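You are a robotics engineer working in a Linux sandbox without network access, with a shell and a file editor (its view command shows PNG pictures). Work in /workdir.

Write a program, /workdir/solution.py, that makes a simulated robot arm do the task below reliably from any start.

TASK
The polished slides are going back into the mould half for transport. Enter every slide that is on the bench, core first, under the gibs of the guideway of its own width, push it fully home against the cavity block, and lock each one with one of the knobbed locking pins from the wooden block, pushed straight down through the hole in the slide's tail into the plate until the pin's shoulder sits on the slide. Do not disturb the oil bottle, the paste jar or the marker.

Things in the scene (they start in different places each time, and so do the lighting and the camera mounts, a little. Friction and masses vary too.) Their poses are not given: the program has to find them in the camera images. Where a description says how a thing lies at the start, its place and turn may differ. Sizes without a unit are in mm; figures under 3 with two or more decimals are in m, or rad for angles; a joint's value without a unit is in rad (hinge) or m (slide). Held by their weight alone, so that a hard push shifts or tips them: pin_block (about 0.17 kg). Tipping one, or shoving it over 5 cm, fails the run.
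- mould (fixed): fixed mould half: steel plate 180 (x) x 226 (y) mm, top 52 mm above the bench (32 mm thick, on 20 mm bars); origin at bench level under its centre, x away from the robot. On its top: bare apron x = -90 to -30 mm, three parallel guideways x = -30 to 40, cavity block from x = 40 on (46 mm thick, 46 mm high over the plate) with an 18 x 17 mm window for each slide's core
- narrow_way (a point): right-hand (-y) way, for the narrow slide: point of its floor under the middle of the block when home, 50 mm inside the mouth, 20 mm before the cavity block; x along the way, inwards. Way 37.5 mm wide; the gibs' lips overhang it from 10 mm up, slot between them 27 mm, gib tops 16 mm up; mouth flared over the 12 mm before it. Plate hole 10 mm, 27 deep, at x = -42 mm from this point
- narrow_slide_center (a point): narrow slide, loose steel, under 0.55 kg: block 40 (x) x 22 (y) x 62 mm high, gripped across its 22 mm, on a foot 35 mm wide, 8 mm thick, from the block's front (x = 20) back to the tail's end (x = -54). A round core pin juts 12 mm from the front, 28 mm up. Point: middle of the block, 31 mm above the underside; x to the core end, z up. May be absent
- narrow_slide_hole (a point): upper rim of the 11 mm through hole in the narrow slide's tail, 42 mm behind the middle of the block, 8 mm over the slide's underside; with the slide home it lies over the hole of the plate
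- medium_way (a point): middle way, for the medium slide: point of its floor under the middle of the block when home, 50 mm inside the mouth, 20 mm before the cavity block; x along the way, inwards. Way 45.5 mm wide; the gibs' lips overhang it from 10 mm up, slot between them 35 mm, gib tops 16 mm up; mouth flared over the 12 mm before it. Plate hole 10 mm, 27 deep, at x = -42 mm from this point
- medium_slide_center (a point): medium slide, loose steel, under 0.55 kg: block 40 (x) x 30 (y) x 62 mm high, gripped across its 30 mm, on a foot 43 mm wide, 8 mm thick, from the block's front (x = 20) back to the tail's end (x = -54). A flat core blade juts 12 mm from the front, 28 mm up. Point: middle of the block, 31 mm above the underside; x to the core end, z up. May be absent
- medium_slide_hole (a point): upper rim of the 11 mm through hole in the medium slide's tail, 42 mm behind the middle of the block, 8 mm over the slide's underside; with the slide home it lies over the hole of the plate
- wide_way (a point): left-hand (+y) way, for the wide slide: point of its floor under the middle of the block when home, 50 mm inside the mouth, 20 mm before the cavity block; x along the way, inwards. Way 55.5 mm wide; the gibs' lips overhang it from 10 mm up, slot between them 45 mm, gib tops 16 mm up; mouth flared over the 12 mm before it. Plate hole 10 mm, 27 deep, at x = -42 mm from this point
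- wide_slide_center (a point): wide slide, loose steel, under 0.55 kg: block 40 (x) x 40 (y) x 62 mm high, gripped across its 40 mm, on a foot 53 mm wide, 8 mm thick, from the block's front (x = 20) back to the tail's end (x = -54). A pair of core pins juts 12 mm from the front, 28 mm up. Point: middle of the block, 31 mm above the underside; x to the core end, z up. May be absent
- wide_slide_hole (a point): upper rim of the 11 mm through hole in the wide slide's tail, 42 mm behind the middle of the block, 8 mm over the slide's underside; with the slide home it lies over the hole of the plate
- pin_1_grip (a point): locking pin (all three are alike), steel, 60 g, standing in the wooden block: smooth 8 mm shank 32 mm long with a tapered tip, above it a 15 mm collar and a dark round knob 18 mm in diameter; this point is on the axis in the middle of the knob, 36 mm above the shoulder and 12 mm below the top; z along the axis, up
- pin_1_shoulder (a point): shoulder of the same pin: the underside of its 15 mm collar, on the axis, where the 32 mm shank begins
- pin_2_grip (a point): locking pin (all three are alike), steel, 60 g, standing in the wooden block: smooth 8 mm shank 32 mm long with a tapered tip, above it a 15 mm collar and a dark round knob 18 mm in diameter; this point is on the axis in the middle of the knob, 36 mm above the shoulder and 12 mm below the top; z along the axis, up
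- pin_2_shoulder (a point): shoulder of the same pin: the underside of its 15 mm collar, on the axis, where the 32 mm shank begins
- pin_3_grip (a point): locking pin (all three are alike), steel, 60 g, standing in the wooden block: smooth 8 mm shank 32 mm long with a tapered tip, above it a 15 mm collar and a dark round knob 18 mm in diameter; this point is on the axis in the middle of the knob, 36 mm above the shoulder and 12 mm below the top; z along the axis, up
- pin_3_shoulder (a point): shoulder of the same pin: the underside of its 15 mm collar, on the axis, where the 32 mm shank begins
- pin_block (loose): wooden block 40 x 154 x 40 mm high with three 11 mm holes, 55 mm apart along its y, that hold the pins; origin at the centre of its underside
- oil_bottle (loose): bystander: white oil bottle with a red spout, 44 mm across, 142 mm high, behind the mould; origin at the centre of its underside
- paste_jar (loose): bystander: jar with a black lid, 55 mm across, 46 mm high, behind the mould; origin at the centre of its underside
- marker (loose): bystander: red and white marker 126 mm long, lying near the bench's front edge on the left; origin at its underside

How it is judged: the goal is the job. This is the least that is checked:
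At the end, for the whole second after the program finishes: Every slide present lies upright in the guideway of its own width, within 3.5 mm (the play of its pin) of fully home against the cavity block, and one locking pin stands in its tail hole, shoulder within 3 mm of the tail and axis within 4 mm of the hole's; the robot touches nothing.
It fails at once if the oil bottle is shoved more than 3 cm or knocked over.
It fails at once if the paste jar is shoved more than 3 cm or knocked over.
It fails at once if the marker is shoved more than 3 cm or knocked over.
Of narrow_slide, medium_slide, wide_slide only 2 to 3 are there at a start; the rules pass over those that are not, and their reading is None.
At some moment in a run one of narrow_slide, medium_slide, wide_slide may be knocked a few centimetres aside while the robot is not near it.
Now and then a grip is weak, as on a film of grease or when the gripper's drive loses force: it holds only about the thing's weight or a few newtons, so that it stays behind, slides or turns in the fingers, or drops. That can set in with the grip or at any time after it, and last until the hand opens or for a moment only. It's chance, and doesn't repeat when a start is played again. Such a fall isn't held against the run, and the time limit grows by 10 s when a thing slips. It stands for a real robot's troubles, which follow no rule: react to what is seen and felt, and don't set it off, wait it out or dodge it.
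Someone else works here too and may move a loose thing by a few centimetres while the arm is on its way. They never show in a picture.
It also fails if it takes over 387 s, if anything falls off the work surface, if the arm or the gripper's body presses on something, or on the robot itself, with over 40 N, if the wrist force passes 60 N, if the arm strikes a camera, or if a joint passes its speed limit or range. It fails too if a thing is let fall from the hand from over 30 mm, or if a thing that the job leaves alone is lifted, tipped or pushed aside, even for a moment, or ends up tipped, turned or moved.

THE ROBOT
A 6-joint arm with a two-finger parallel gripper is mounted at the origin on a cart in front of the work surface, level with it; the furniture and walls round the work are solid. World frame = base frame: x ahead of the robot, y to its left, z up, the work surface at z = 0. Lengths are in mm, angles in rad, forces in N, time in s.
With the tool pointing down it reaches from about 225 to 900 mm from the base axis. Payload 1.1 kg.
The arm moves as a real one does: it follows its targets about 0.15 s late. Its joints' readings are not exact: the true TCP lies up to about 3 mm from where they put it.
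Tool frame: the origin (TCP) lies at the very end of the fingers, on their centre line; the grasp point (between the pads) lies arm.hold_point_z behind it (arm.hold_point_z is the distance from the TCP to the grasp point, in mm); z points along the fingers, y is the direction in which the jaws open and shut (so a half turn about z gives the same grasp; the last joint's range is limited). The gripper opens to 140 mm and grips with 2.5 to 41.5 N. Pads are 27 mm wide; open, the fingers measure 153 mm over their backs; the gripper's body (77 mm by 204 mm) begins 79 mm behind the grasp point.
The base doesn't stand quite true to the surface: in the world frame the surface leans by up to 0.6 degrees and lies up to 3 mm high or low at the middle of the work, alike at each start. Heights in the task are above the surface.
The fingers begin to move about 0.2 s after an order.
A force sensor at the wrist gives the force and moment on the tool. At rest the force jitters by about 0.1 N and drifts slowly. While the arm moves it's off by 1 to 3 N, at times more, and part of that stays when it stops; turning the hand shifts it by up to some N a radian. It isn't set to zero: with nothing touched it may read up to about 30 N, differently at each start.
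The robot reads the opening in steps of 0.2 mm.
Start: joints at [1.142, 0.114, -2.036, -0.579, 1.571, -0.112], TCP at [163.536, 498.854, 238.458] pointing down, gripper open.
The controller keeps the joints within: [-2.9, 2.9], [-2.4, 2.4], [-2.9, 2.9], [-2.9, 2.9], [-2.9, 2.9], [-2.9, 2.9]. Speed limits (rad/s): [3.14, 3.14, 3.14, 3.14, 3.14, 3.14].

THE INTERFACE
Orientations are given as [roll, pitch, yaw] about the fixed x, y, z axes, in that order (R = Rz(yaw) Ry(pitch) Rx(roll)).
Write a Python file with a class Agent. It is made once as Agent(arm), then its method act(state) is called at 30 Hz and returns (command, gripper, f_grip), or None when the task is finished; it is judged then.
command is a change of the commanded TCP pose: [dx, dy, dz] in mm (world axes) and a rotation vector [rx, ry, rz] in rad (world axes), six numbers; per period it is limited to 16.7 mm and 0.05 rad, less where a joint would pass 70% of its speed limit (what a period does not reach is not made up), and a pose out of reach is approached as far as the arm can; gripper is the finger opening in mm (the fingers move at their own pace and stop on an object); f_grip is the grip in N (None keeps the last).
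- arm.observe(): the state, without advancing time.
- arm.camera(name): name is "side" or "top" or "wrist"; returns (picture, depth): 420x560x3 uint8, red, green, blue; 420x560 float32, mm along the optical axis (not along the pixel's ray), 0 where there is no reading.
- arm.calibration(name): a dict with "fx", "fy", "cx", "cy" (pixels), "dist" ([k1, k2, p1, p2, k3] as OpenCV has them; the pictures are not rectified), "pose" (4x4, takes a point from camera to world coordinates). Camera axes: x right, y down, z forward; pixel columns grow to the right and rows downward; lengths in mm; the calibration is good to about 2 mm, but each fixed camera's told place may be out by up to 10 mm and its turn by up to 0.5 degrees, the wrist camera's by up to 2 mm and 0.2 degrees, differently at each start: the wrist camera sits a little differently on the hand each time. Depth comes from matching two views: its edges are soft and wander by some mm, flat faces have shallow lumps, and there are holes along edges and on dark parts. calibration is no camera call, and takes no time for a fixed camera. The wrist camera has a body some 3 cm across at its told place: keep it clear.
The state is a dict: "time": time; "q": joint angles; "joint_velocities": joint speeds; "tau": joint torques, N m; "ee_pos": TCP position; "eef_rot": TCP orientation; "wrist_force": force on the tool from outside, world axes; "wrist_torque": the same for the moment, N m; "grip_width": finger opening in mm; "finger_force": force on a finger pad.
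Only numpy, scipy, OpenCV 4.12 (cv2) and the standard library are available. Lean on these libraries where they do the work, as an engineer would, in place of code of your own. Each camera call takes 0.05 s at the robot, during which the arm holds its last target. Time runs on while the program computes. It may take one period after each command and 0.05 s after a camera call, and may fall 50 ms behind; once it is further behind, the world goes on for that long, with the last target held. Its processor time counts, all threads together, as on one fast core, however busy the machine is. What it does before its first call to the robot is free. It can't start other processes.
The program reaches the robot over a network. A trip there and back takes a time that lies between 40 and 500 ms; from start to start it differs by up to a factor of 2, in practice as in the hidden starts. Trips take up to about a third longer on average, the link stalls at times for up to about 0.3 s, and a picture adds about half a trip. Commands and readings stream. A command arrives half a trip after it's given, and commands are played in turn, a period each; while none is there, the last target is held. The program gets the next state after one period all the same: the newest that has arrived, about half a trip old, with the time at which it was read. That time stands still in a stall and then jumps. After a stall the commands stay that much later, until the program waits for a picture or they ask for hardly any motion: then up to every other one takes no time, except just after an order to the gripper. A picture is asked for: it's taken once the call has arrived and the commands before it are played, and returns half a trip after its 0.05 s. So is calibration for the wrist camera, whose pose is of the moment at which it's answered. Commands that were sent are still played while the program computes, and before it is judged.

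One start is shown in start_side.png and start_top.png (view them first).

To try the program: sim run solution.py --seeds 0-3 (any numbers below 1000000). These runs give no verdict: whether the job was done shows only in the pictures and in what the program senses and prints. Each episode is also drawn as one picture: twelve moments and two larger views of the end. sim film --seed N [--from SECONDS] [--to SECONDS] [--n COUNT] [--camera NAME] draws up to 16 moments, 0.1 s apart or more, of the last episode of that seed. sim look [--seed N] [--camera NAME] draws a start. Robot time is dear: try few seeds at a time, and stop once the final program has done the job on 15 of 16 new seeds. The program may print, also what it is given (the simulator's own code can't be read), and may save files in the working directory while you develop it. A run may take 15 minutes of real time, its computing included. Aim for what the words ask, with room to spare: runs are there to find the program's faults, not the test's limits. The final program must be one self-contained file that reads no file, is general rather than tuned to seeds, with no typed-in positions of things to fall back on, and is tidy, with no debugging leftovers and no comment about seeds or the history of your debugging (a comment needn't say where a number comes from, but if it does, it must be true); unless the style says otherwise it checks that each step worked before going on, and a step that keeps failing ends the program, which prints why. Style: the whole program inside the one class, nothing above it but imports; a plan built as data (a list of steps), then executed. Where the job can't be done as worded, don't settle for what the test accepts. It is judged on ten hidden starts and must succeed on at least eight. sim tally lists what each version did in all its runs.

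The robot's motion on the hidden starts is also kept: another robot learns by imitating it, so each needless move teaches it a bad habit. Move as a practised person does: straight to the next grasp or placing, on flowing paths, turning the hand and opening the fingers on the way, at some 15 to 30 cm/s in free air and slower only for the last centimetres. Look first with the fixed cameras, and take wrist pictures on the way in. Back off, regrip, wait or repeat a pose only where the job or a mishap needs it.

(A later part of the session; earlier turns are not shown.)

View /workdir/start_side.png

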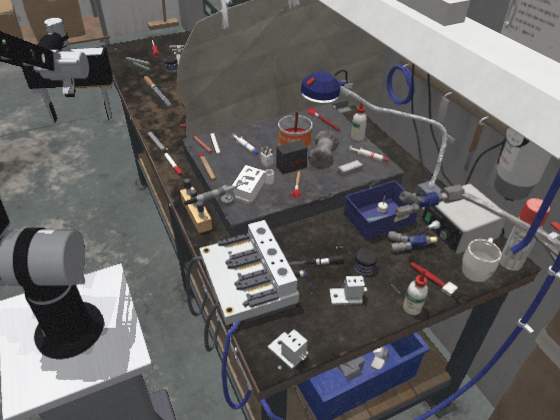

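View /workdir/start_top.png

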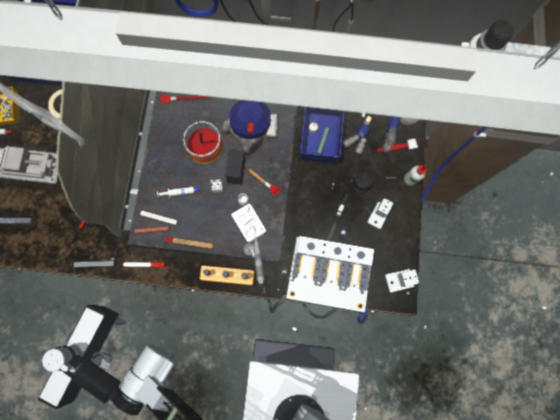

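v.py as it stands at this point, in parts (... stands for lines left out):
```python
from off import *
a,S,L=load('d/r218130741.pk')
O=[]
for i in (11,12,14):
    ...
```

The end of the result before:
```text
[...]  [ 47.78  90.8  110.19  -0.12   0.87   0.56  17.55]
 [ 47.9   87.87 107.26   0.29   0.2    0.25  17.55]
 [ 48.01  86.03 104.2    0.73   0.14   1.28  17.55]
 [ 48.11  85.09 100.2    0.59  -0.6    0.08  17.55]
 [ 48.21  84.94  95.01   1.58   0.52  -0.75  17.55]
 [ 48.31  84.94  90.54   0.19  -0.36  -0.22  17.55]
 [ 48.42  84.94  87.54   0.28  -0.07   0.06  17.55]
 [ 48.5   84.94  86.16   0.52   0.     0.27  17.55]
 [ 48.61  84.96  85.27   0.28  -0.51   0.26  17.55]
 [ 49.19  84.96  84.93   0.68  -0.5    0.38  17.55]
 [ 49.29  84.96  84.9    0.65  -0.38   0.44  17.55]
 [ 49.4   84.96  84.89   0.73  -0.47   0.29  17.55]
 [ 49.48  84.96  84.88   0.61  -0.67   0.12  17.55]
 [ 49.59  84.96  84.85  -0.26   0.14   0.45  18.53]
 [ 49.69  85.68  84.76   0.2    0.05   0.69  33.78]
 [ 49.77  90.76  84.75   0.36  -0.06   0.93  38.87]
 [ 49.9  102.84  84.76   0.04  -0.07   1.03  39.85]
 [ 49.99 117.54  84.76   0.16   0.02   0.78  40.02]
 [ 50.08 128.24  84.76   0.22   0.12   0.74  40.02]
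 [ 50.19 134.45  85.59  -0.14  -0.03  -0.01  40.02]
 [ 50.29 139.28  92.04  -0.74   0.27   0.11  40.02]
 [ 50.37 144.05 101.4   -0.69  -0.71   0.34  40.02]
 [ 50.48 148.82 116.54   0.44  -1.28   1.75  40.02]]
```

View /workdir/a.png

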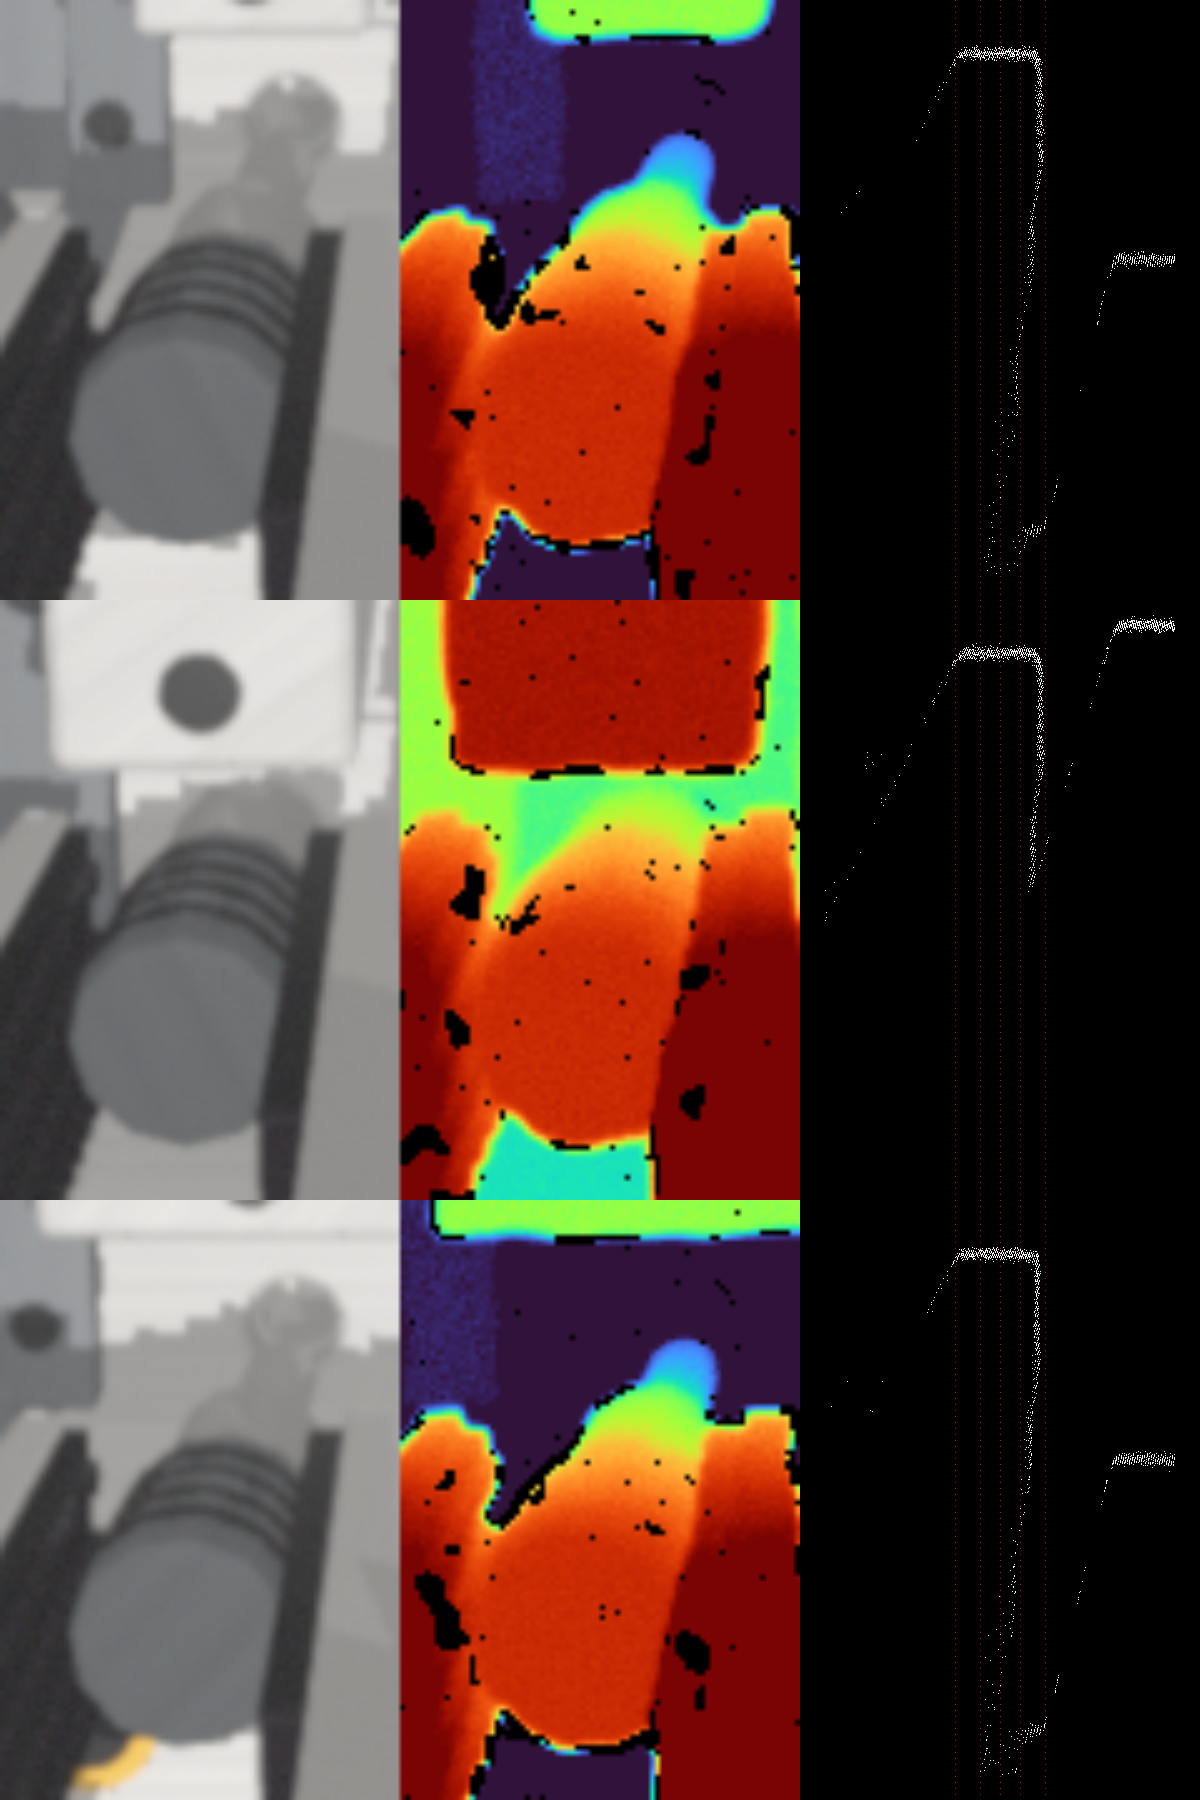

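```bash
cd /workdir; cat > v.py <<'E'
from off import *
from scipy.spatial.transform import Rotation as R
a,S,L=load('d/r218130741.pk')
q=L[:,16:22];Rh=R.from_euler('xyz',L[:,25:28]).as_matrix()@np.diag([1,-1,-1.])
Rr=R.from_euler('z',-q[:,:1]).as_matrix()@Rh; e=R.from_matrix(Rr).as_euler('YXZ')
print(np.abs(e[:,2]+q[:,5]).max(), np.c_[e,q[:,1]-q[:,2]+q[:,3]-np.pi/2,q[:,4]-np.pi/2][200])
p=np.einsum('nij,nj->ni',R.from_euler('z',-q[:,:1]).as_matrix(),L[:,7:10])
A=np.c_[np.ones(len(p)),-Rr[:,1,2]];s=np.linalg.lstsq(A,p[:,1])[0];print(s,np.std(A@s-p[:,1]))
E
python3 v.py
python3 - <<'E'
s=open('/workdir/solution.py').read()
def between(a,b,new):
    global s
    i=s.index(a); j=s.index(b,i); s=s[:i]+new+s[j:]
H='    # ------------------------------------------------------------------ '
between(H+'plan',H+'motion',H+'''plan

    def run(self):
        self.target = self.coordinates(self.hand())
        try:
            self.survey()
            self.plan = self.make_plan()
            while self.plan:
                yield from self.execute(*self.plan.pop(0))
            print("All slides are home and locked.")
        except self.Mishap as mishap:
            print("Stopped:", mishap)

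    def make_plan(self):
        """Slides in the order in which the arm passes them, then their pins, then a last check."""
        slides = sorted(self.slides, key=lambda slide: self.apart(slide.pose, self.hand()))
        return ([(self.enter_slide, slide) for slide in slides]
                + [(self.lock_slide, slide) for slide in slides]
                + [(self.inspect,)])

    def execute(self, step, *things):
        for _ in range(self.TRIES):
            try:
                yield from step(*things)
                return
            except self.Mishap as mishap:
                reason = f"{step.__name__}: {mishap}"
                print(f"At {self.state['time']:.0f} s, {reason}")
        raise self.Mishap(f"{reason} ({self.TRIES} tries)")

    def enter_slide(self, slide):
        if self.held is None:
            yield from self.fetch_slide(slide)
        yield from self.push_home(slide)

    def lock_slide(self, slide):
        if self.held is None:
            yield from self.fetch_pin()
        yield from self.push_pin(slide)

    def inspect(self):
        """Withdraw, look at the whole mould, and plan again whatever is not as it should be."""
        yield from self.travel(self.way("medium", -30) @ self.frame(z=125))
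        shot = yield from self.look(settled=False)
        self.locate_mould(shot)
        knobs, repairs = self.find_standing_pins(shot), []
        for slide in self.slides:
            if self.gap_to_home(shot, slide) > 1.5:
                repairs.append((self.enter_slide, slide))
            seat = self.way(slide.kind) @ self.frame(*self.TAIL_HOLE)
            pin = min(knobs, key=lambda pin: self.apart(pin.pose, seat), default=None)
            present = pin is not None and self.apart(pin.pose, seat) < 10
            if not present or self.height_in(seat, pin.pose) > 2:
                self.pins += [pin] * present
                slide.locked = False
                repairs.append((self.lock_slide, slide))
        self.inspections += 1
        if repairs and self.inspections >= self.TRIES:
            raise self.Mishap("a slide or a pin does not stay in place")
        if repairs:
            print(f"At {self.state['time']:.0f} s, the inspection calls for {len(repairs)} more step(s)")
            self.plan += repairs + [(self.inspect,)]

'''+H+'''slides

    def fetch_slide(self, slide):
        if slide.lost:
            shot = yield from self.overlook(slide.pose)
            self.locate_slide(shot, slide, within=250)
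        for _ in range(2):
            expected = slide.pose
            yield from self.travel(self.above(slide), opening=64.0, wanted=slide)
            shot = yield from self.look()
            self.locate_slide(shot, slide, within=65)
            if self.apart(slide.pose, expected) < 25:
                break
        if slide.pose[2, 2] < 0.95:
            raise self.Mishap("the slide has fallen over")
        grasp, self.opening = self.choose_slide_grasp(shot, slide)
        yield from self.descend(grasp, self.SLIDE_HEIGHT + 10 - self.height_in(slide.pose, grasp), slide)
        yield from self.square_up(slide, grasp)
        slide.kind = min(self.WIDTH, key=lambda kind: abs(self.WIDTH[kind] - self.state["grip_width"]))
        self.take(slide, self.slide_models[slide.kind], self.WIDTH[slide.kind], grasp)

    def above(self, slide):
        """The pose from which the wrist camera looks at a slide."""
        x, y, z = self.apply(slide.pose, (0, 0, self.SLIDE_HEIGHT / 2))
        return self.frame(x, y, z + 66, yaw=self.vector(slide.pose)[5])

    def square_up(self, slide, grasp):
        """Close on a slide. One that points where the wrist cannot turn is first turned on the spot."""
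        opening, pose = self.opening, self.target
        askew = self.wrap(self.vector(grasp)[5] - pose[5])
        yield from self.close(self.SLIDE_GRIP)
        if abs(askew) > 0.03 and self.state["grip_width"] > self.WIDTH[slide.kind] + 1:
            yield from self.move([(pose - (0, 0, -1.5, 0, 0, askew), 50)])
            yield from self.release(opening)
            yield from self.move([(pose, 50)])
            yield from self.close(self.SLIDE_GRIP)

    def choose_slide_grasp(self, shot, slide):
        """The deepest, most upright grasp of the block that keeps the hand clear."""
        width = self.WIDTH[slide.kind]
        points = np.vstack([self.seen_around(shot, slide), self.clutter[self.clutter[:, 2] > 104]])
        options = []
        for pitch, depth, gap in itertools.product((0, -.2, .2, -.35, .35), (28, 22, 17), (24, 14)):
            grasp = (slide.pose @ self.frame(0, -self.jaw_centre, self.SLIDE_HEIGHT - depth + 10, pitch=pitch)
                     @ self.frame(z=-10))
            room = self.clearance(self.frame(*self.coordinates(grasp)), width + gap, points)
            options.append((min(room, 10) - 12 * abs(pitch) + .2 * depth + .1 * gap, grasp, width + gap))
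            print("grasp", round(room, 1), end=" ") if len(options) == 1 else None  # DEBUG
            if room >= 10 and len(options) == 1:
                break
        return max(options, key=lambda option: option[0])[1:]

    def push_home(self, slide):
        def at(x, z=0.6):
            return self.hand_for(self.way(slide.kind, x) @ self.frame(z=z))

        def offset():
            return self.vector(np.linalg.inv(self.way(slide.kind, 0)) @ self.hand() @ self.held.pose)

        x, y, z, _, _, yaw = offset()
        entered = x > -52 and abs(y) < 6 and abs(z) < 5 and abs(yaw) < 0.25
        if not entered:
            yield from self.travel(at(self.ENTRY_X, 28))
        shot = yield from self.look(touching=entered)
        self.locate_mould(shot)
        self.locate_held(shot)
        legs = [] if entered else [(at(self.ENTRY_X, 12), 120), (at(self.ENTRY_X), 50)]
        x = offset()[0]
        legs += [(at(stop), speed) for stop, speed in ((-42, 70), (-25, 40), (self.HOME_X - 6, 90)) if stop > x]
        legs.append((at(self.HOME_X + 0.6), 22))
        if not entered and not self.holds_well(at(self.HOME_X)):
            legs = legs[:2]
        try:
            yield from self.move(legs, blend=0.25)
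            yield from self.wait(0.15)
        except self.Mishap:
            if self.held is None or offset()[2] > 6:
                raise
        yield from self.release(self.held.width + 18)
        shot = yield from self.look(settled=False)
        self.locate_mould(shot)
        gap = self.gap_to_home(shot, slide)
        if gap > 1:
            raise self.Mishap(f"the slide stopped {gap:.0f} mm short of home")

    def holds_well(self, hand):
        """Whether the slide, after any slip in the fingers, can be pushed home with the hand here."""
        x, _, z = self.apply(np.linalg.inv(self.held.pose), (0, 0, 8))
        return abs(x) < 14 and 28 < z < 58 and hand[2, 2] > np.cos(0.4)

'''+H+'''pins

    def fetch_pin(self):
        if not self.pins:
            self.note_pins((yield from self.overlook(self.pin_block)))
        for _ in range(2):
            expected = self.nearest_pin(self.pins)
            yield from self.travel(self.choose_pin_grasp(expected) @ self.frame(z=50), opening=self.PIN_OPENING)
            shot = yield from self.look()
            self.pins = [pin for pin in self.pins if pin is not expected]
            pin = self.nearest_pin(self.note_pins(shot))
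            if self.apart(pin.pose, expected.pose) < 18:
                break
        grasp = self.choose_pin_grasp(pin)
        yield from self.descend(grasp, 28, pin)
        yield from self.close(self.PIN_GRIP)
        self.take(pin, self.pin_shape, self.KNOB_WIDTH, grasp)
        self.pins = [other for other in self.pins if other is not pin]

    def nearest_pin(self, pins):
        if not pins:
            raise self.Mishap("no free pin is in view")
        return min(pins, key=lambda pin: self.apart(pin.pose, self.hand()))

    def note_pins(self, shot):
        """Bring the list of free pins up to date with those in this picture, and return them."""
        seats = [self.way(slide.kind) @ self.frame(*self.TAIL_HOLE) for slide in self.slides if slide.locked]
        seen = [pin for pin in self.find_standing_pins(shot) if all(self.apart(pin.pose, seat) > 15 for seat in seats)]
        self.pins = seen + [old for old in self.pins if all(self.apart(old.pose, pin.pose) > 35 for pin in seen)]
        return seen

    def choose_pin_grasp(self, pin):
        """The grasp of the knob that keeps the hand clear with the least turning."""
        points = self.obstacles()
        points = points[(np.linalg.norm(points[:, :2] - pin.pose[:2, 3], axis=1) > 25)
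                        & (points[:, 2] > pin.pose[2, 3] + 55)]
        grasps = {turn: pin.pose @ self.frame(yaw=turn) @ self.frame(0, -self.jaw_centre, self.KNOB_TOP - 19)
                  for turn in np.linspace(-np.pi / 2, np.pi / 2, 13)}
        return grasps[max(grasps, key=lambda turn: min(self.clearance(grasps[turn], self.PIN_OPENING, points), 12)
                          - 2 * abs(turn))]

    def push_pin(self, slide):
        def at(height, x=0.0, y=0.0):
            return self.hand_for(self.way(slide.kind) @ self.frame(*self.TAIL_HOLE) @ self.frame(x, y, height))

        def check(settled=True, touching=False):
            shot = yield from self.look(settled, touching)
            self.locate_mould(shot)
            self.locate_held(shot)
            return self.gap_to_home(shot, slide), self.height_in(at(0), shot.hand)

        yield from self.travel(at(self.SHANK + self.SLIDE_HEIGHT))
        gap, _ = yield from check()
        if gap > 1:
            # The slide has been knocked back: draw it home with the pin's tip in its tail hole.
            x, y, _ = self.apply(np.linalg.inv(self.way(slide.kind)) @ slide.pose, self.TAIL_HOLE) - self.TAIL_HOLE
            self.grip, hooked = self.FULL_GRIP, self.SHANK - 7
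            yield from self.move([(at(self.SHANK + self.SLIDE_HEIGHT, x, y), 100), (at(self.SHANK + 6, x, y), 130),
                                  (at(hooked, x, y), 25)], blend=0.25)
            reach = 2.0
            for _ in range(3):
                yield from self.move([(at(hooked, reach), 35)], blend=0.25)
                gap, _ = yield from check(touching=True)
                if not 0.8 < gap < 5:
                    break
                reach += gap
            self.grip = self.PIN_GRIP
            if gap > 1.5:
                yield from self.move([(at(hooked), 35), (at(self.SHANK + 6), 60)], blend=0.25)
                raise self.Mishap(f"the slide is still {gap:.0f} mm short of home")
            legs = [(at(hooked), 20)]
        else:
            legs = [(at(self.SHANK + self.SLIDE_HEIGHT - 10), 130), (at(self.SHANK + 6), 130)]
        yield from self.move(legs + [(at(self.SHANK - 14), 30), (at(5), 70), (at(-0.4), 22)], blend=0.25)
        yield from self.wait(0.1)
        _, height = yield from check(settled=False)
        if 1.5 < height < 15:
            yield from self.move([(at(-0.4), 22)], blend=0.25)
            yield from self.wait(0.2)
        elif height > 1.5:
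            raise self.Mishap(f"the pin stands {height:.0f} mm high")
        yield from self.release(self.PIN_OPENING)
        slide.locked = True

'''+H+'''hand

    @staticmethod
    def hand_boxes(opening):
        """Fingers, their carriages and the body, as (low corner, high corner)."""
        half = opening / 2
        return np.array([[(-14, half, 0), (14, half + 9, 70)], [(-14, -half - 9, 0), (14, -half, 70)],
                         [(-14, -half - 48, 70), (14, half + 48, 90)], [(-39, -102, 90), (39, 102, 170)]])

    def clearance(self, hand, opening, points):
        """Distance from the hand to the nearest points; negative if they are inside it."""
        local = self.apply(np.linalg.inv(hand), points)
        local = local[np.abs(local[:, :2]).max(axis=1) < 130]
        if len(local) < 3:
            return np.inf
        distance = np.min([self.box_distance(local, box) for box in self.hand_boxes(opening)], axis=0)
        return np.partition(distance, 2)[2]

    def close(self, force):
        """Close the fingers and wait until they have come to rest."""
        start, readings = self.state["grip_width"], []
        self.opening, self.grip = 0.0, force
        for _ in range(3 * self.RATE):
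            yield np.zeros(6)
            now, width = self.state["time"], self.state["grip_width"]
            readings.append((now, width))
            earlier = [w for t, w in readings if t < now - 0.09]
            if earlier and width < start - 1 and earlier[-1] - width < 0.3:
                return

    def take(self, thing, model, width, grasp):
        print("closed", width, self.state["grip_width"], self.state["finger_force"])  # DEBUG
        if abs(self.state["grip_width"] - width) > 2.5:
            found = self.state["grip_width"]
            yield_open = found + 20
            self.opening = yield_open
            raise self.Mishap(f"the fingers closed to {found:.0f} mm, not {width:.0f}")
        self.held = SimpleNamespace(thing=thing, model=model, width=width, pose=np.linalg.inv(grasp) @ thing.pose)

    def release(self, opening):
        if self.held:
            self.held.thing.pose = self.hand() @ self.held.pose
        self.held, self.opening = None, opening
        yield from self.wait(0.27)

    def lose(self):
        """Note that the held thing is gone, and where that happened."""
        thing, self.opening = self.held.thing, self.held.width + 20
        if self.held.model is self.pin_shape:
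            self.pins.append(thing)
        else:
            thing.pose, thing.lost = self.hand() @ self.held.pose, True
        self.held = None
        return self.Mishap("it slipped out of the fingers")

    def hand_for(self, pose):
        """The hand pose that puts the held thing at this pose."""
        return pose @ np.linalg.inv(self.held.pose)

''')
between('    def base_angle','    def command','''    def coordinates(self, hand):
        """Position and angles of the hand, with the yaw kept within the last joint's range."""
        x, y, _ = self.apply(hand, (0, 0, self.WRIST_LENGTH))
        base = np.arctan2(y, x) - np.arcsin(self.SHOULDER_OFFSET / np.hypot(x, y))
        spin = Rotation.from_matrix((self.frame(yaw=-base) @ hand)[:3, :3]).as_euler("YXZ")[2]
        result = self.vector(hand)
        result[5] = base + np.clip(spin, -self.SPIN_LIMIT, self.SPIN_LIMIT) + self.wrap(result[5] - base - spin)
        return result

''')
s=s.replace('ROLL_LIMIT = 58.7, 280.0, 2.85','SPIN_LIMIT = 58.7, 280.0, 2.86').replace('260.0, 1.3','260.0, 1.42')
s=s.replace('force_limit=None, ','').replace('(force_limit or self.BUMP_FORCE)','self.BUMP_FORCE')
s=s.replace('raise self.Mishap("the grip was lost")','raise self.lose()')
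s=s.replace('def travel(self, hand, opening=None):','def travel(self, hand, opening=None, wanted=None):').replace('''        points = self.obstacles()
        floor''','''        points = self.obstacles(wanted)
        floor''')
between('    def lowest_height','        """The least','''    def descend(self, grasp, rise, thing):
        """Go down to a grasp, the last part straight along the fingers."""
        above = grasp @ self.frame(z=rise)
        change = self.coordinates(above) - self.target
        if np.linalg.norm(change[:2]) > 25 or abs(change[5]) > 0.4:
            yield from self.travel(above, wanted=thing)
        yield from self.move([(above, 150), (grasp, 100)], blend=0.3)
        yield from self.wait(0.07)

    def lowest_height(self, point, obstacles, opening):
''')
between('    def settle',H+'survey','''    def wait(self, seconds):
        for _ in range(round(seconds * self.RATE)):
            yield np.zeros(6)

    def look(self, settled=True, touching=False):
        """Take a wrist picture; one that a move is aimed by waits for the arm to come to rest."""
        for _ in range(2 * self.RATE if settled else 0):
            yield np.zeros(6)
            near = np.linalg.norm(self.state["ee_pos"] - self.target[:3]) < 4
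            if near and np.abs(self.state["joint_velocities"]).max() < 0.03:
                break
        picture, depth = self.arm.camera("wrist")
        self.state = self.arm.observe()
        hand = self.hand()
        if settled and not touching:
            measured = self.vector(hand)
            self.target = np.r_[measured[:3], self.target[3:] + self.wrap(measured[3:] - self.target[3:])]
        shot = self.make_shot("wrist", picture, depth, {**self.wrist, "pose": hand @ self.hand_eye})
        shot.hand = hand
        return shot

    def overlook(self, pose):
        """A wide wrist picture of the surroundings of a place."""
        yield from self.travel(self.frame(*pose[:2, 3], 200, yaw=self.target[5]), opening=110.0)
        return (yield from self.look())

''')
between('    def obstacles',H+'close looks','''    def obstacles(self, wanted=None):
        """Points to keep clear of, with room for slides that have been knocked since they were seen."""
        parts = [self.clutter, self.apply(self.mould, self.mould_shape.points)]
        parts += [self.apply(pin.pose, self.pin_shape.points[::4]) for pin in self.pins]
        for slide in self.slides:
            if self.held and slide is self.held.thing:
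                continue
            if slide is wanted or slide.locked:
                shifts = [(0, 0, 0)]
            elif self.apart(slide.pose, self.way(slide.kind)) < 5:
                shifts = [(0, 0, 0), (-25, 0, 0)]
            else:
                shifts = list(itertools.product((-20, 20), (-20, 20), [0]))
            parts += [self.apply(slide.pose, self.slide_models[slide.kind].points[::4] + shift) for shift in shifts]
            if slide.locked:
                parts.append(self.apply(slide.pose, self.pin_shape.points[::4] + self.TAIL_HOLE))
        return np.vstack(parts)

''')
between('    def bench_plane',H+'model fitting','''    def bench_plane(self, shot):
        """A frame on the bench top below the hand, or the mould's if too little of it is in view."""
        points = shot.cloud[::5, ::5][shot.valid[::5, ::5]] - np.r_[shot.hand[:2, 3], 0]
        points = points[np.abs(points[:, 2]) < 12]
        if len(points) < 600:
            return self.mould
        basis = np.c_[points[:, :2], np.ones(len(points))]
        fit = least_squares(lambda p: basis @ p - points[:, 2], [0, 0, np.median(points[:, 2])],
                            loss="cauchy", f_scale=0.7, x_scale="jac").x
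        return self.frame(*shot.hand[:2, 3], fit[2], roll=fit[1], pitch=-fit[0])

    def upward(self, shot):
        """Mask of the surfaces that face up, which leaves out the depth picture's false slopes at edges."""
        weight = cv2.GaussianBlur(shot.valid.astype(np.float32), (0, 0), 1.5)
        smooth = cv2.GaussianBlur(shot.cloud * shot.valid[..., None], (0, 0), 1.5) / (weight[..., None] + 1e-6)
        normal = np.cross(cv2.Sobel(smooth, -1, 1, 0), cv2.Sobel(smooth, -1, 0, 1))
        return (weight > 0.3) & (normal[..., 2] ** 2 > 0.55 * np.einsum("ijk,ijk->ij", normal, normal))

    def faces(self, shot):
        """Small flat faces that look up: each one's frame (x along its long side) and size."""
        labels, _ = ndimage.label(self.upward(shot))
        for i, window in enumerate(ndimage.find_objects(labels), 1):
            window = tuple(slice(max(part.start - 6, 0), part.stop + 6) for part in window)
            core, cloud = (labels[window] == i) & shot.valid[window], shot.cloud[window]
            if not 60 < core.sum() < 25000:
                continue
            middle = cloud[core].mean(axis=0, dtype=float)
            normal = np.linalg.eigh(np.cov(cloud[core].T))[1][:, 0]
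            normal *= np.sign(normal[2])
            plane = self.frame(*middle, -np.arcsin(normal[1]), np.arctan2(normal[0], normal[2]))
            local = self.apply(np.linalg.inv(plane), cloud[self.morph(core, cv2.MORPH_DILATE, 11) & shot.valid[window]])
            local = local[np.abs(local[:, 2]) < 1.5]
            if len(local) > 60:
                centre, short, long, angle = self.rectangle(local)
                yield SimpleNamespace(pose=plane @ self.frame(*centre, yaw=angle), short=short, long=long,
                                      middle=self.apply(plane, local.mean(axis=0)))

    def locate_slide(self, shot, slide, within):
        """Find this slide, however it lies, among the faces near where it is thought to be."""
        others = [other for other in self.slides if other is not slide]
        kinds = [slide.kind] if slide.known else set(self.WIDTH) - {other.kind for other in others if other.known}
        turns, found = self.frames(0, 0, 0, 0, 0, np.arange(4) * np.pi / 2), []
        shifts = self.frames([-3, 0, 3], [-3, 0, 3], 0, 0, 0, 0)
        for face in self.faces(shot):
            if not (15 < face.short < 58 and 30 < face.long < 82 and self.apart(face.pose, slide.pose) < within):
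                continue
            placed = (face.pose @ shifts[:, None] @ turns).reshape(-1, 1, 4, 4)
            for kind in kinds:
                model = self.slide_models[kind]
                pose, score = self.search(shot, model, (placed @ np.linalg.inv(model.faces)).reshape(-1, 4, 4))
                if all(self.apart(pose, other.pose) > 22 for other in others):
                    found.append((score, kind, pose))
        print([(round(f[0], 2), f[1]) for f in found], end=" ")  # DEBUG
        score, kind, pose = max(found, key=lambda match: match[0], default=(0, None, None))
        slide.lost = score < 0.5
        if slide.lost:
            raise self.Mishap("the slide is not in view")
        spread, bench = (2, 2, 2, .03, .03, .05), self.bench_plane(shot)
        if pose[:3, 2] @ bench[:3, 2] > np.cos(0.05):
            x, y, z, _, _, yaw = self.vector(np.linalg.inv(bench) @ pose)
            pose, spread = bench @ self.frame(x, y, z, yaw=yaw), (2, 2, 1, .001, .001, .05)
        pose, fit = self.refine(shot, self.slide_models[kind], pose, spread, reach=4)
        print("slide", kind, self.vector(np.linalg.inv(slide.pose) @ pose).round(3), fit)  # DEBUG
        slide.kind, slide.known, slide.pose = kind, True, pose

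    def seen_around(self, shot, slide):
        """What the wrist camera sees standing round a slide, without the slide and the hand."""
        points = shot.cloud[::3, ::3][(self.upward(shot) & shot.valid)[::3, ::3]]
        local = self.apply(np.linalg.inv(slide.pose), points)
        apart = self.box_distance(local, self.slide_models[slide.kind].bounds) > 4
        in_hand = self.apply(np.linalg.inv(shot.hand), points)
        fingers = np.min([self.box_distance(in_hand, box) for box in self.hand_boxes(self.state["grip_width"])], axis=0)
        return points[apart & (local[:, 2] > 12) & (fingers > 8)]

    def gap_to_home(self, shot, slide):
        """How far from home a slide stands in its way."""
        model, home = self.slide_models[slide.kind], self.way(slide.kind)
        pose, score = self.search(shot, model, home @ self.frames(np.arange(-99, 1, 1.5), [-1.5, 0, 1.5], 0, 0, 0, 0))
        pose, fit = self.refine(shot, model, pose, (3, 2, .5, .002, .002, .03), reach=4)
        offset = self.vector(np.linalg.inv(home) @ pose)
        print("gap", slide.kind, offset.round(3), round(score, 2), fit)  # DEBUG
        slide.lost = fit.dots == 0 and score < 0.5
        if slide.lost:
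            raise self.Mishap("the slide is not in its way")
        slide.pose = pose
        return -offset[0]

    def locate_mould(self, shot):
        pose = self.mould
        if self.mould_is_rough:
            shifts = np.arange(-24, 25, 3)
            level = self.frame(z=self.bench_plane(shot)[2, 3])
            pose, _ = self.search(shot, self.mould_shape,
                                  level @ pose @ self.frames(shifts, shifts, 0, 0, 0, [-.025, 0, .025]), tolerance=4.0)
            pose, _ = self.refine(shot, self.mould_shape, pose, (4, 4, 3, .02, .02, .03), reach=5)
        pose, fit = self.refine(shot, self.mould_shape, pose, (3, 3, 3, .002, .002, .005), reach=4)
        print("mould", self.vector(pose).round(4), fit)  # DEBUG
        if fit.dots < 3:
            raise self.Mishap("the mould's screws are not where they should be")
        if self.mould_is_rough:
            # The top camera's error is much the same for everything it saw.
            shift = self.frame(*pose[:3, 3] - self.mould[:3, 3])
            self.clutter = self.apply(shift, self.clutter)
            for thing in self.pins + [slide for slide in self.slides if not slide.known]:
                thing.pose = shift @ thing.pose
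        self.mould, self.mould_is_rough = pose, False

    def locate_held(self, shot):
        """Measure how the held thing sits in the fingers, where it can slide and pivot."""
        held, is_pin = self.held, self.held.model is self.pin_shape
        if self.state["grip_width"] < held.width - 4:
            raise self.lose()
        spread = (1, .01, 2, .001, .02, .001) if is_pin else (2, 2, 2, .005, .02, .02)
        pose, fit = self.refine(shot, held.model, shot.hand @ held.pose, spread, reach=4)
        if is_pin or fit.dots < 2:
            pads = self.frame(z=10)
            for span in (np.linspace(-1, 1, 15), np.linspace(-0.15, 0.15, 7)):
                slips = pads @ self.frames(14 * span, 0, 24 * span, 0, 0.6 * span, 0) @ np.linalg.inv(pads)
                pose, score = self.search(shot, held.model, shot.hand @ slips @ np.linalg.inv(shot.hand) @ pose)
            pose, fit = self.refine(shot, held.model, pose, spread, reach=4)
            print("score", round(score, 2), end=" ")  # DEBUG
        pose = np.linalg.inv(shot.hand) @ pose
        print("held", self.vector(held.pose).round(3), self.vector(pose).round(3), fit)  # DEBUG
        held.pose = pose
        if fit.dots == 2:
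            self.jaw_centre = self.apply(pose, (0, 0, 45))[1]

    def find_standing_pins(self, shot):
        """Pins found by their knob tops, upright like the mould and turned as it is."""
        pins = []
        for face in self.faces(shot):
            if 12 < face.short and face.long < 22 and face.middle[2] > 70 and face.pose[2, 2] > 0.97:
                pose = self.mould.copy()
                pose[:3, 3] = face.middle - self.KNOB_TOP * pose[:3, 2]
                _, score = self.search(shot, self.pin_shape, pose[None])
                print("knob", pose[:3, 3].round(1), round(face.short, 1), round(face.long, 1), round(score, 2))  # DEBUG
                if score > 0.4:
                    pins.append(SimpleNamespace(pose=pose))
        return pins

''')
between('    def search(','    def find_dots','''    def search(self, shot, model, guesses, tolerance=2.5):
        """The guess at which most of the model's surface is seen and least is seen through.

        Its score is the share of the surface facing the camera that is seen, less penalties.
        """
        count = max(120, 300000 // len(guesses))
        points, normals = model.points[:count], model.normals[:count]
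        turns, places = np.swapaxes(guesses[:, :3, :3], 1, 2), guesses[:, None, :3, 3]
        _, behind = self.sample(shot, points @ turns + places)
        camera = (shot.pose[:3, 3] - places) @ guesses[:, :3, :3]
        view = camera - points
        facing = np.maximum(np.einsum("gpk,pk->gp", view, normals) / np.linalg.norm(camera, axis=2), 0)
        score = np.nansum(facing * np.exp(-(behind / tolerance) ** 2) - (behind > 2 * tolerance) * (0.3 + facing), axis=1)
        best = np.argmax(score)
        return guesses[best], score[best] / facing[best].sum()

''')
s=s.replace('''        return fitted, SimpleNamespace(dots=int(np.sum(errors < 1.5)), seen=int(used.sum()),
                                       through=int(np.sum(behind > 6)))''','''        return fitted, SimpleNamespace(dots=int(np.sum(errors < 1.5)))''')
s=s.replace('''        return self.box_model(boxes, 3.5, 1.5, [(x, 0, self.SLIDE_HEIGHT, 2.7) for x in (-14.3, 14.3)])
''','''        model = self.box_model(boxes, 3.5, 1.5, [(x, 0, self.SLIDE_HEIGHT, 2.7) for x in (-14.3, 14.3)])
        quarter = np.pi / 2
        model.faces = np.array([self.frame(z=self.SLIDE_HEIGHT), self.frame(-17, roll=np.pi),
                                self.frame(0, half, 35, roll=-quarter), self.frame(0, -half, 35, roll=quarter),
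                                self.frame(20, 0, 33, pitch=quarter), self.frame(-20, 0, 35, pitch=-quarter)])
        return model
''')
between('    def pin_model',H+'geometry','''    def pin_model(self):
        """The pin as the depth picture shows it: its round parts come out a little thin."""
        radius, points, normals = self.KNOB_WIDTH / 2, [], []
        for r, low, high in ((3.3, -26, -3), (6.7, 3, 21), (8.3, 26, 46)):
            angles = np.linspace(0, 2 * np.pi, 4 * round(0.8 * r), endpoint=False)
            for angle, z in itertools.product(angles, np.arange(low, high, 2.0)):
                points.append((r * np.cos(angle), r * np.sin(angle), z))
                normals.append((np.cos(angle), np.sin(angle), 0))
        for x, y in itertools.product(np.arange(-8, 9, 2.0), repeat=2):
            if np.hypot(x, y) < radius - 0.9:
                points.append((x, y, self.KNOB_TOP))
                normals.append((0, 0, 1))
        order = np.random.default_rng(0).permutation(len(points))
        return SimpleNamespace(points=np.array(points)[order], normals=np.array(normals)[order], dots=[],
                               bounds=np.array([(-radius, -radius, -self.SHANK), (radius, radius, self.KNOB_TOP)]))

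''')
s=s.replace('''                centre, sizes, angle = cv2.minAreaRect(points[:, :2].astype(np.float32))
                yield SimpleNamespace(
                    centre=np.array(centre), short=min(sizes), long=max(sizes), points=points,
                    angle=np.radians(angle) + (np.pi / 2 if sizes[1] > sizes[0] else 0))
''','''                centre, short, long, angle = self.rectangle(points)
                yield SimpleNamespace(centre=centre, short=short, long=long, angle=angle, points=points)
''')
s=s.replace('''    @staticmethod
    def wrap(''','''    @staticmethod
    def apart(pose, other):
        """Distance between two poses, seen from above."""
        return np.linalg.norm(pose[:2, 3] - other[:2, 3])

    @staticmethod
    def rectangle(points):
        """Centre, short side, long side and direction of the long side of the points' outline."""
        centre, sizes, angle = cv2.minAreaRect(points[:, :2].astype(np.float32))
        return np.array(centre), min(sizes), max(sizes), np.radians(angle + 90 * (sizes[1] > sizes[0]))

    @staticmethod
    def wrap(''')
s=s.replace('SimpleNamespace(score=scores.max(), kind="medium", pose=poses[np.argmax(scores)])','SimpleNamespace(score=scores.max(), pose=poses[np.argmax(scores)], kind="medium",\n                               known=False, lost=False, locked=False)')
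s=s.replace("        self.held = None\n        self.rays","        self.held = None\n        self.jaw_centre = 0.0\n        self.inspections = 0\n        self.rays")
s=s.replace("    BUMP_FORCE = 18.0\n","    BUMP_FORCE, FULL_GRIP = 18.0, 41.0\n").replace("    PIN_BLOCK_HEIGHT,","    PIN_OPENING = 40.0\n    PIN_BLOCK_HEIGHT,").replace("TRIES = 4","TRIES = 5")
open('/workdir/solution.py','w').write(s)
E
cat > replay.py <<'E'
from off import *
import sys,time
a,S,L=load(sys.argv[1]); a.mould_is_rough=False
def T(f,*x):
    t=time.process_time()
    try: r=f(*x)
    except a.Mishap as e: r=None; print('MISHAP',e)
    print('   (%.2f s)'%(time.process_time()-t)); return r
for i in map(int,sys.argv[3].split(',')):
    s=S[i]; h=shot(a,s); a.mould=s['mould']; print('--',i)
    a.slides=[NS(kind=k,pose=p,known=False,lost=False,locked=False) for k,p in s['slides']]
    m=sys.argv[2]
    if m=='slide':
        sl=min(a.slides,key=lambda x:a.apart(x.pose,h.hand)); T(a.locate_slide,h,sl,65); a.clutter=np.zeros((0,3)); g=T(a.choose_slide_grasp,h,sl); print(a.vector(np.linalg.inv(sl.pose)@g[0]),g[1])
    if m=='pins': T(a.find_standing_pins,h)
    if m=='gap':
        T(a.locate_mould,h)
        for sl in a.slides: T(a.gap_to_home,h,sl)
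    if m=='held':
        w,p=s['held']; p=p.copy()
        if len(sys.argv)>4: p[1,3]=float(sys.argv[4])
        mod=a.pin_shape if w==18 else a.slide_models[[k for k in a.WIDTH if a.WIDTH[k]==w][0]]
        for d in ([0]*6,[5,0,-8,0,.2,0],[-4,0,10,0,-.3,0]):
            a.held=NS(model=mod,width=w,pose=a.frame(z=10)@a.frame(*d)@a.frame(z=-10)@p); T(a.locate_held,h)
E
f=d/r218130741.pk; python3 replay.py $f slide 1,4,7; python3 replay.py $f pins 10,13,16,19; python3 replay.py $f gap 3,11,19;  python3 replay.py $f held 2,5,11,12,14 1.9
```

```text
1.5543122344752192e-15 [ 0.2   0.04 -0.14  0.2   0.04]
[ 58.68 233.01] 5.3303639498518224e-14
-- 1
[(np.float64(-0.81), 'wide'), (np.float64(-0.39), 'medium'), (np.float64(0.37), 'narrow'), (np.float64(-0.06), 'wide'), (np.float64(-0.01), 'medium'), (np.float64(0.03), 'narrow')] MISHAP the slide is not in view
   (0.72 s)
grasp 28.3    (0.05 s)
[-0.  0. 34.  0.  0. -0.] 54.0
-- 4
[(np.float64(0.2), 'wide'), (np.float64(0.16), 'medium'), (np.float64(0.1), 'narrow'), (np.float64(0.41), 'wide'), (np.float64(0.42), 'medium'), (np.float64(0.35), 'narrow')] MISHAP the slide is not in view
   (0.64 s)
grasp 38.8    (0.04 s)
[ 0.  0. 34.  0.  0. -0.] 54.0
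-- 7
[(np.float64(0.11), 'wide'), (np.float64(0.23), 'medium'), (np.float64(0.2), 'narrow'), (np.float64(-0.31), 'wide'), (np.float64(0.45), 'medium'), (np.float64(0.44), 'narrow')] MISHAP the slide is not in view
   (0.60 s)
grasp 72.8    (0.05 s)
[ 0.  0. 34.  0.  0.  0.] 54.0
-- 10
knob [439.  169.8  95. ] 16.0 17.9 0.44
knob [377.9 232.4  36.3] 15.5 16.1 0.64
knob [377.4 287.4  36.7] 15.0 15.9 0.5
   (0.14 s)
-- 13
knob [375.1 342.3  36.6] 15.9 17.2 0.62
knob [375.1 288.   36.4] 15.2 15.9 0.53
   (0.11 s)
-- 16
knob [374.3 342.8  36.7] 15.3 16.5 0.54
   (0.10 s)
-- 19
knob [495.7 -77.9  55.6] 15.0 15.8 0.58
knob [477.3  63.3  56.7] 14.8 15.1 0.54
knob [486.6 -12.5  56.2] 15.2 15.3 0.54
   (0.15 s)
-- 3
mould [508.17  -3.05  -2.98   0.01  -0.     0.13] namespace(dots=5)
   (0.08 s)
gap medium [-98.11  -0.    -0.    -0.    -0.     0.  ] 0.0 namespace(dots=0)
MISHAP the slide is not in its way
   (0.41 s)
gap narrow [-0.04 -0.01 -0.1  -0.   -0.    0.  ] 0.19 namespace(dots=2)
   (0.15 s)
gap medium [-98.11  -0.    -0.    -0.    -0.     0.  ] 0.0 namespace(dots=0)
MISHAP the slide is not in its way
   (0.13 s)
-- 11
mould [507.95  -2.86  -3.71   0.01  -0.     0.13] namespace(dots=18)
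   (0.12 s)
gap medium [-2.77  0.97  0.02 -0.    0.   -0.01] 0.43 namespace(dots=2)
   (0.15 s)
gap narrow [ 0.15 -0.1  -0.16  0.    0.    0.  ] 0.38 namespace(dots=2)
   (0.13 s)
gap wide [-0.    0.32  0.06 -0.   -0.    0.  ] 0.2 namespace(dots=0)
MISHAP the slide is not in its way
   (0.12 s)
-- 19
mould [507.89  -3.06  -3.6    0.01  -0.     0.13] namespace(dots=19)
   (0.12 s)
gap medium [-2.29  0.92  0.02  0.   -0.    0.  ] 0.35 namespace(dots=2)
   (0.14 s)
gap narrow [ 0.2  -0.14  0.02  0.    0.    0.  ] 0.31 namespace(dots=2)
   (0.13 s)
gap wide [ 0.27  0.16  0.   -0.    0.    0.  ] 0.47 namespace(dots=2)
   (0.14 s)
-- 2
held [  8.29   1.9  -33.85  -0.    -0.2    0.  ] [  8.14   1.95 -32.92  -0.    -0.2    0.  ] namespace(dots=2)
   (0.06 s)
score 0.32 held [  4.41   1.9  -42.62  -0.     0.     0.  ] [  8.13   1.97 -32.9   -0.    -0.2    0.  ] namespace(dots=2)
   (0.71 s)
score 0.3 held [ 16.88   1.9  -19.44  -0.    -0.5    0.  ] [  8.14   1.99 -32.91  -0.    -0.2    0.  ] namespace(dots=2)
   (0.35 s)
-- 5
held [ -0.07   1.9  -40.42  -0.    -0.     0.  ] [ -0.16   1.9  -40.08  -0.    -0.     0.  ] namespace(dots=2)
   (0.05 s)
score 0.33 held [ -5.09   1.9  -47.41  -0.     0.2    0.  ] [ -0.14   1.92 -40.08  -0.    -0.     0.  ] namespace(dots=2)
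   (0.35 s)
score 0.2 held [ 10.83   1.9  -28.19  -0.    -0.3    0.  ] [ -0.44   1.9  -40.18  -0.     0.     0.  ] namespace(dots=2)
   (0.35 s)
-- 11
score 0.49 held [  0.03   1.9  -29.23   0.     0.     0.  ] [ -0.1    1.9  -28.77   0.     0.     0.  ] namespace(dots=0)
   (0.26 s)
score 0.51 held [ -2.77   1.9  -36.45   0.     0.2    0.  ] [ -0.26   1.9  -28.77   0.     0.01   0.  ] namespace(dots=0)
   (0.27 s)
score 0.5 held [  7.62   1.9  -17.47   0.    -0.3    0.  ] [ -0.04   1.9  -28.75   0.     0.     0.  ] namespace(dots=0)
   (0.27 s)
-- 12
score 0.59 held [  0.03   1.9  -29.23   0.     0.     0.  ] [  0.27   1.9  -28.89   0.    -0.     0.  ] namespace(dots=0)
   (0.27 s)
score 0.56 held [ -2.77   1.9  -36.45   0.     0.2    0.  ] [  0.26   1.9  -28.87   0.    -0.    -0.  ] namespace(dots=0)
   (0.27 s)
score 0.58 held [  7.62   1.9  -17.47   0.    -0.3    0.  ] [  0.34   1.9  -28.86   0.    -0.01  -0.  ] namespace(dots=0)
   (0.28 s)
-- 14
score 0.5 held [ -0.3    1.9  -29.37   0.     0.     0.  ] [ -0.88   1.9  -28.68   0.     0.01   0.  ] namespace(dots=0)
   (0.29 s)
score 0.58 held [ -3.12   1.9  -36.53   0.     0.2    0.  ] [-16.33   1.9  -26.91   0.     0.34   0.  ] namespace(dots=0)
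   (0.30 s)
score 0.5 held [  7.35   1.9  -17.7    0.    -0.3    0.  ] [ -1.13   1.9  -28.7    0.     0.02  -0.  ] namespace(dots=0)
   (0.31 s)
```

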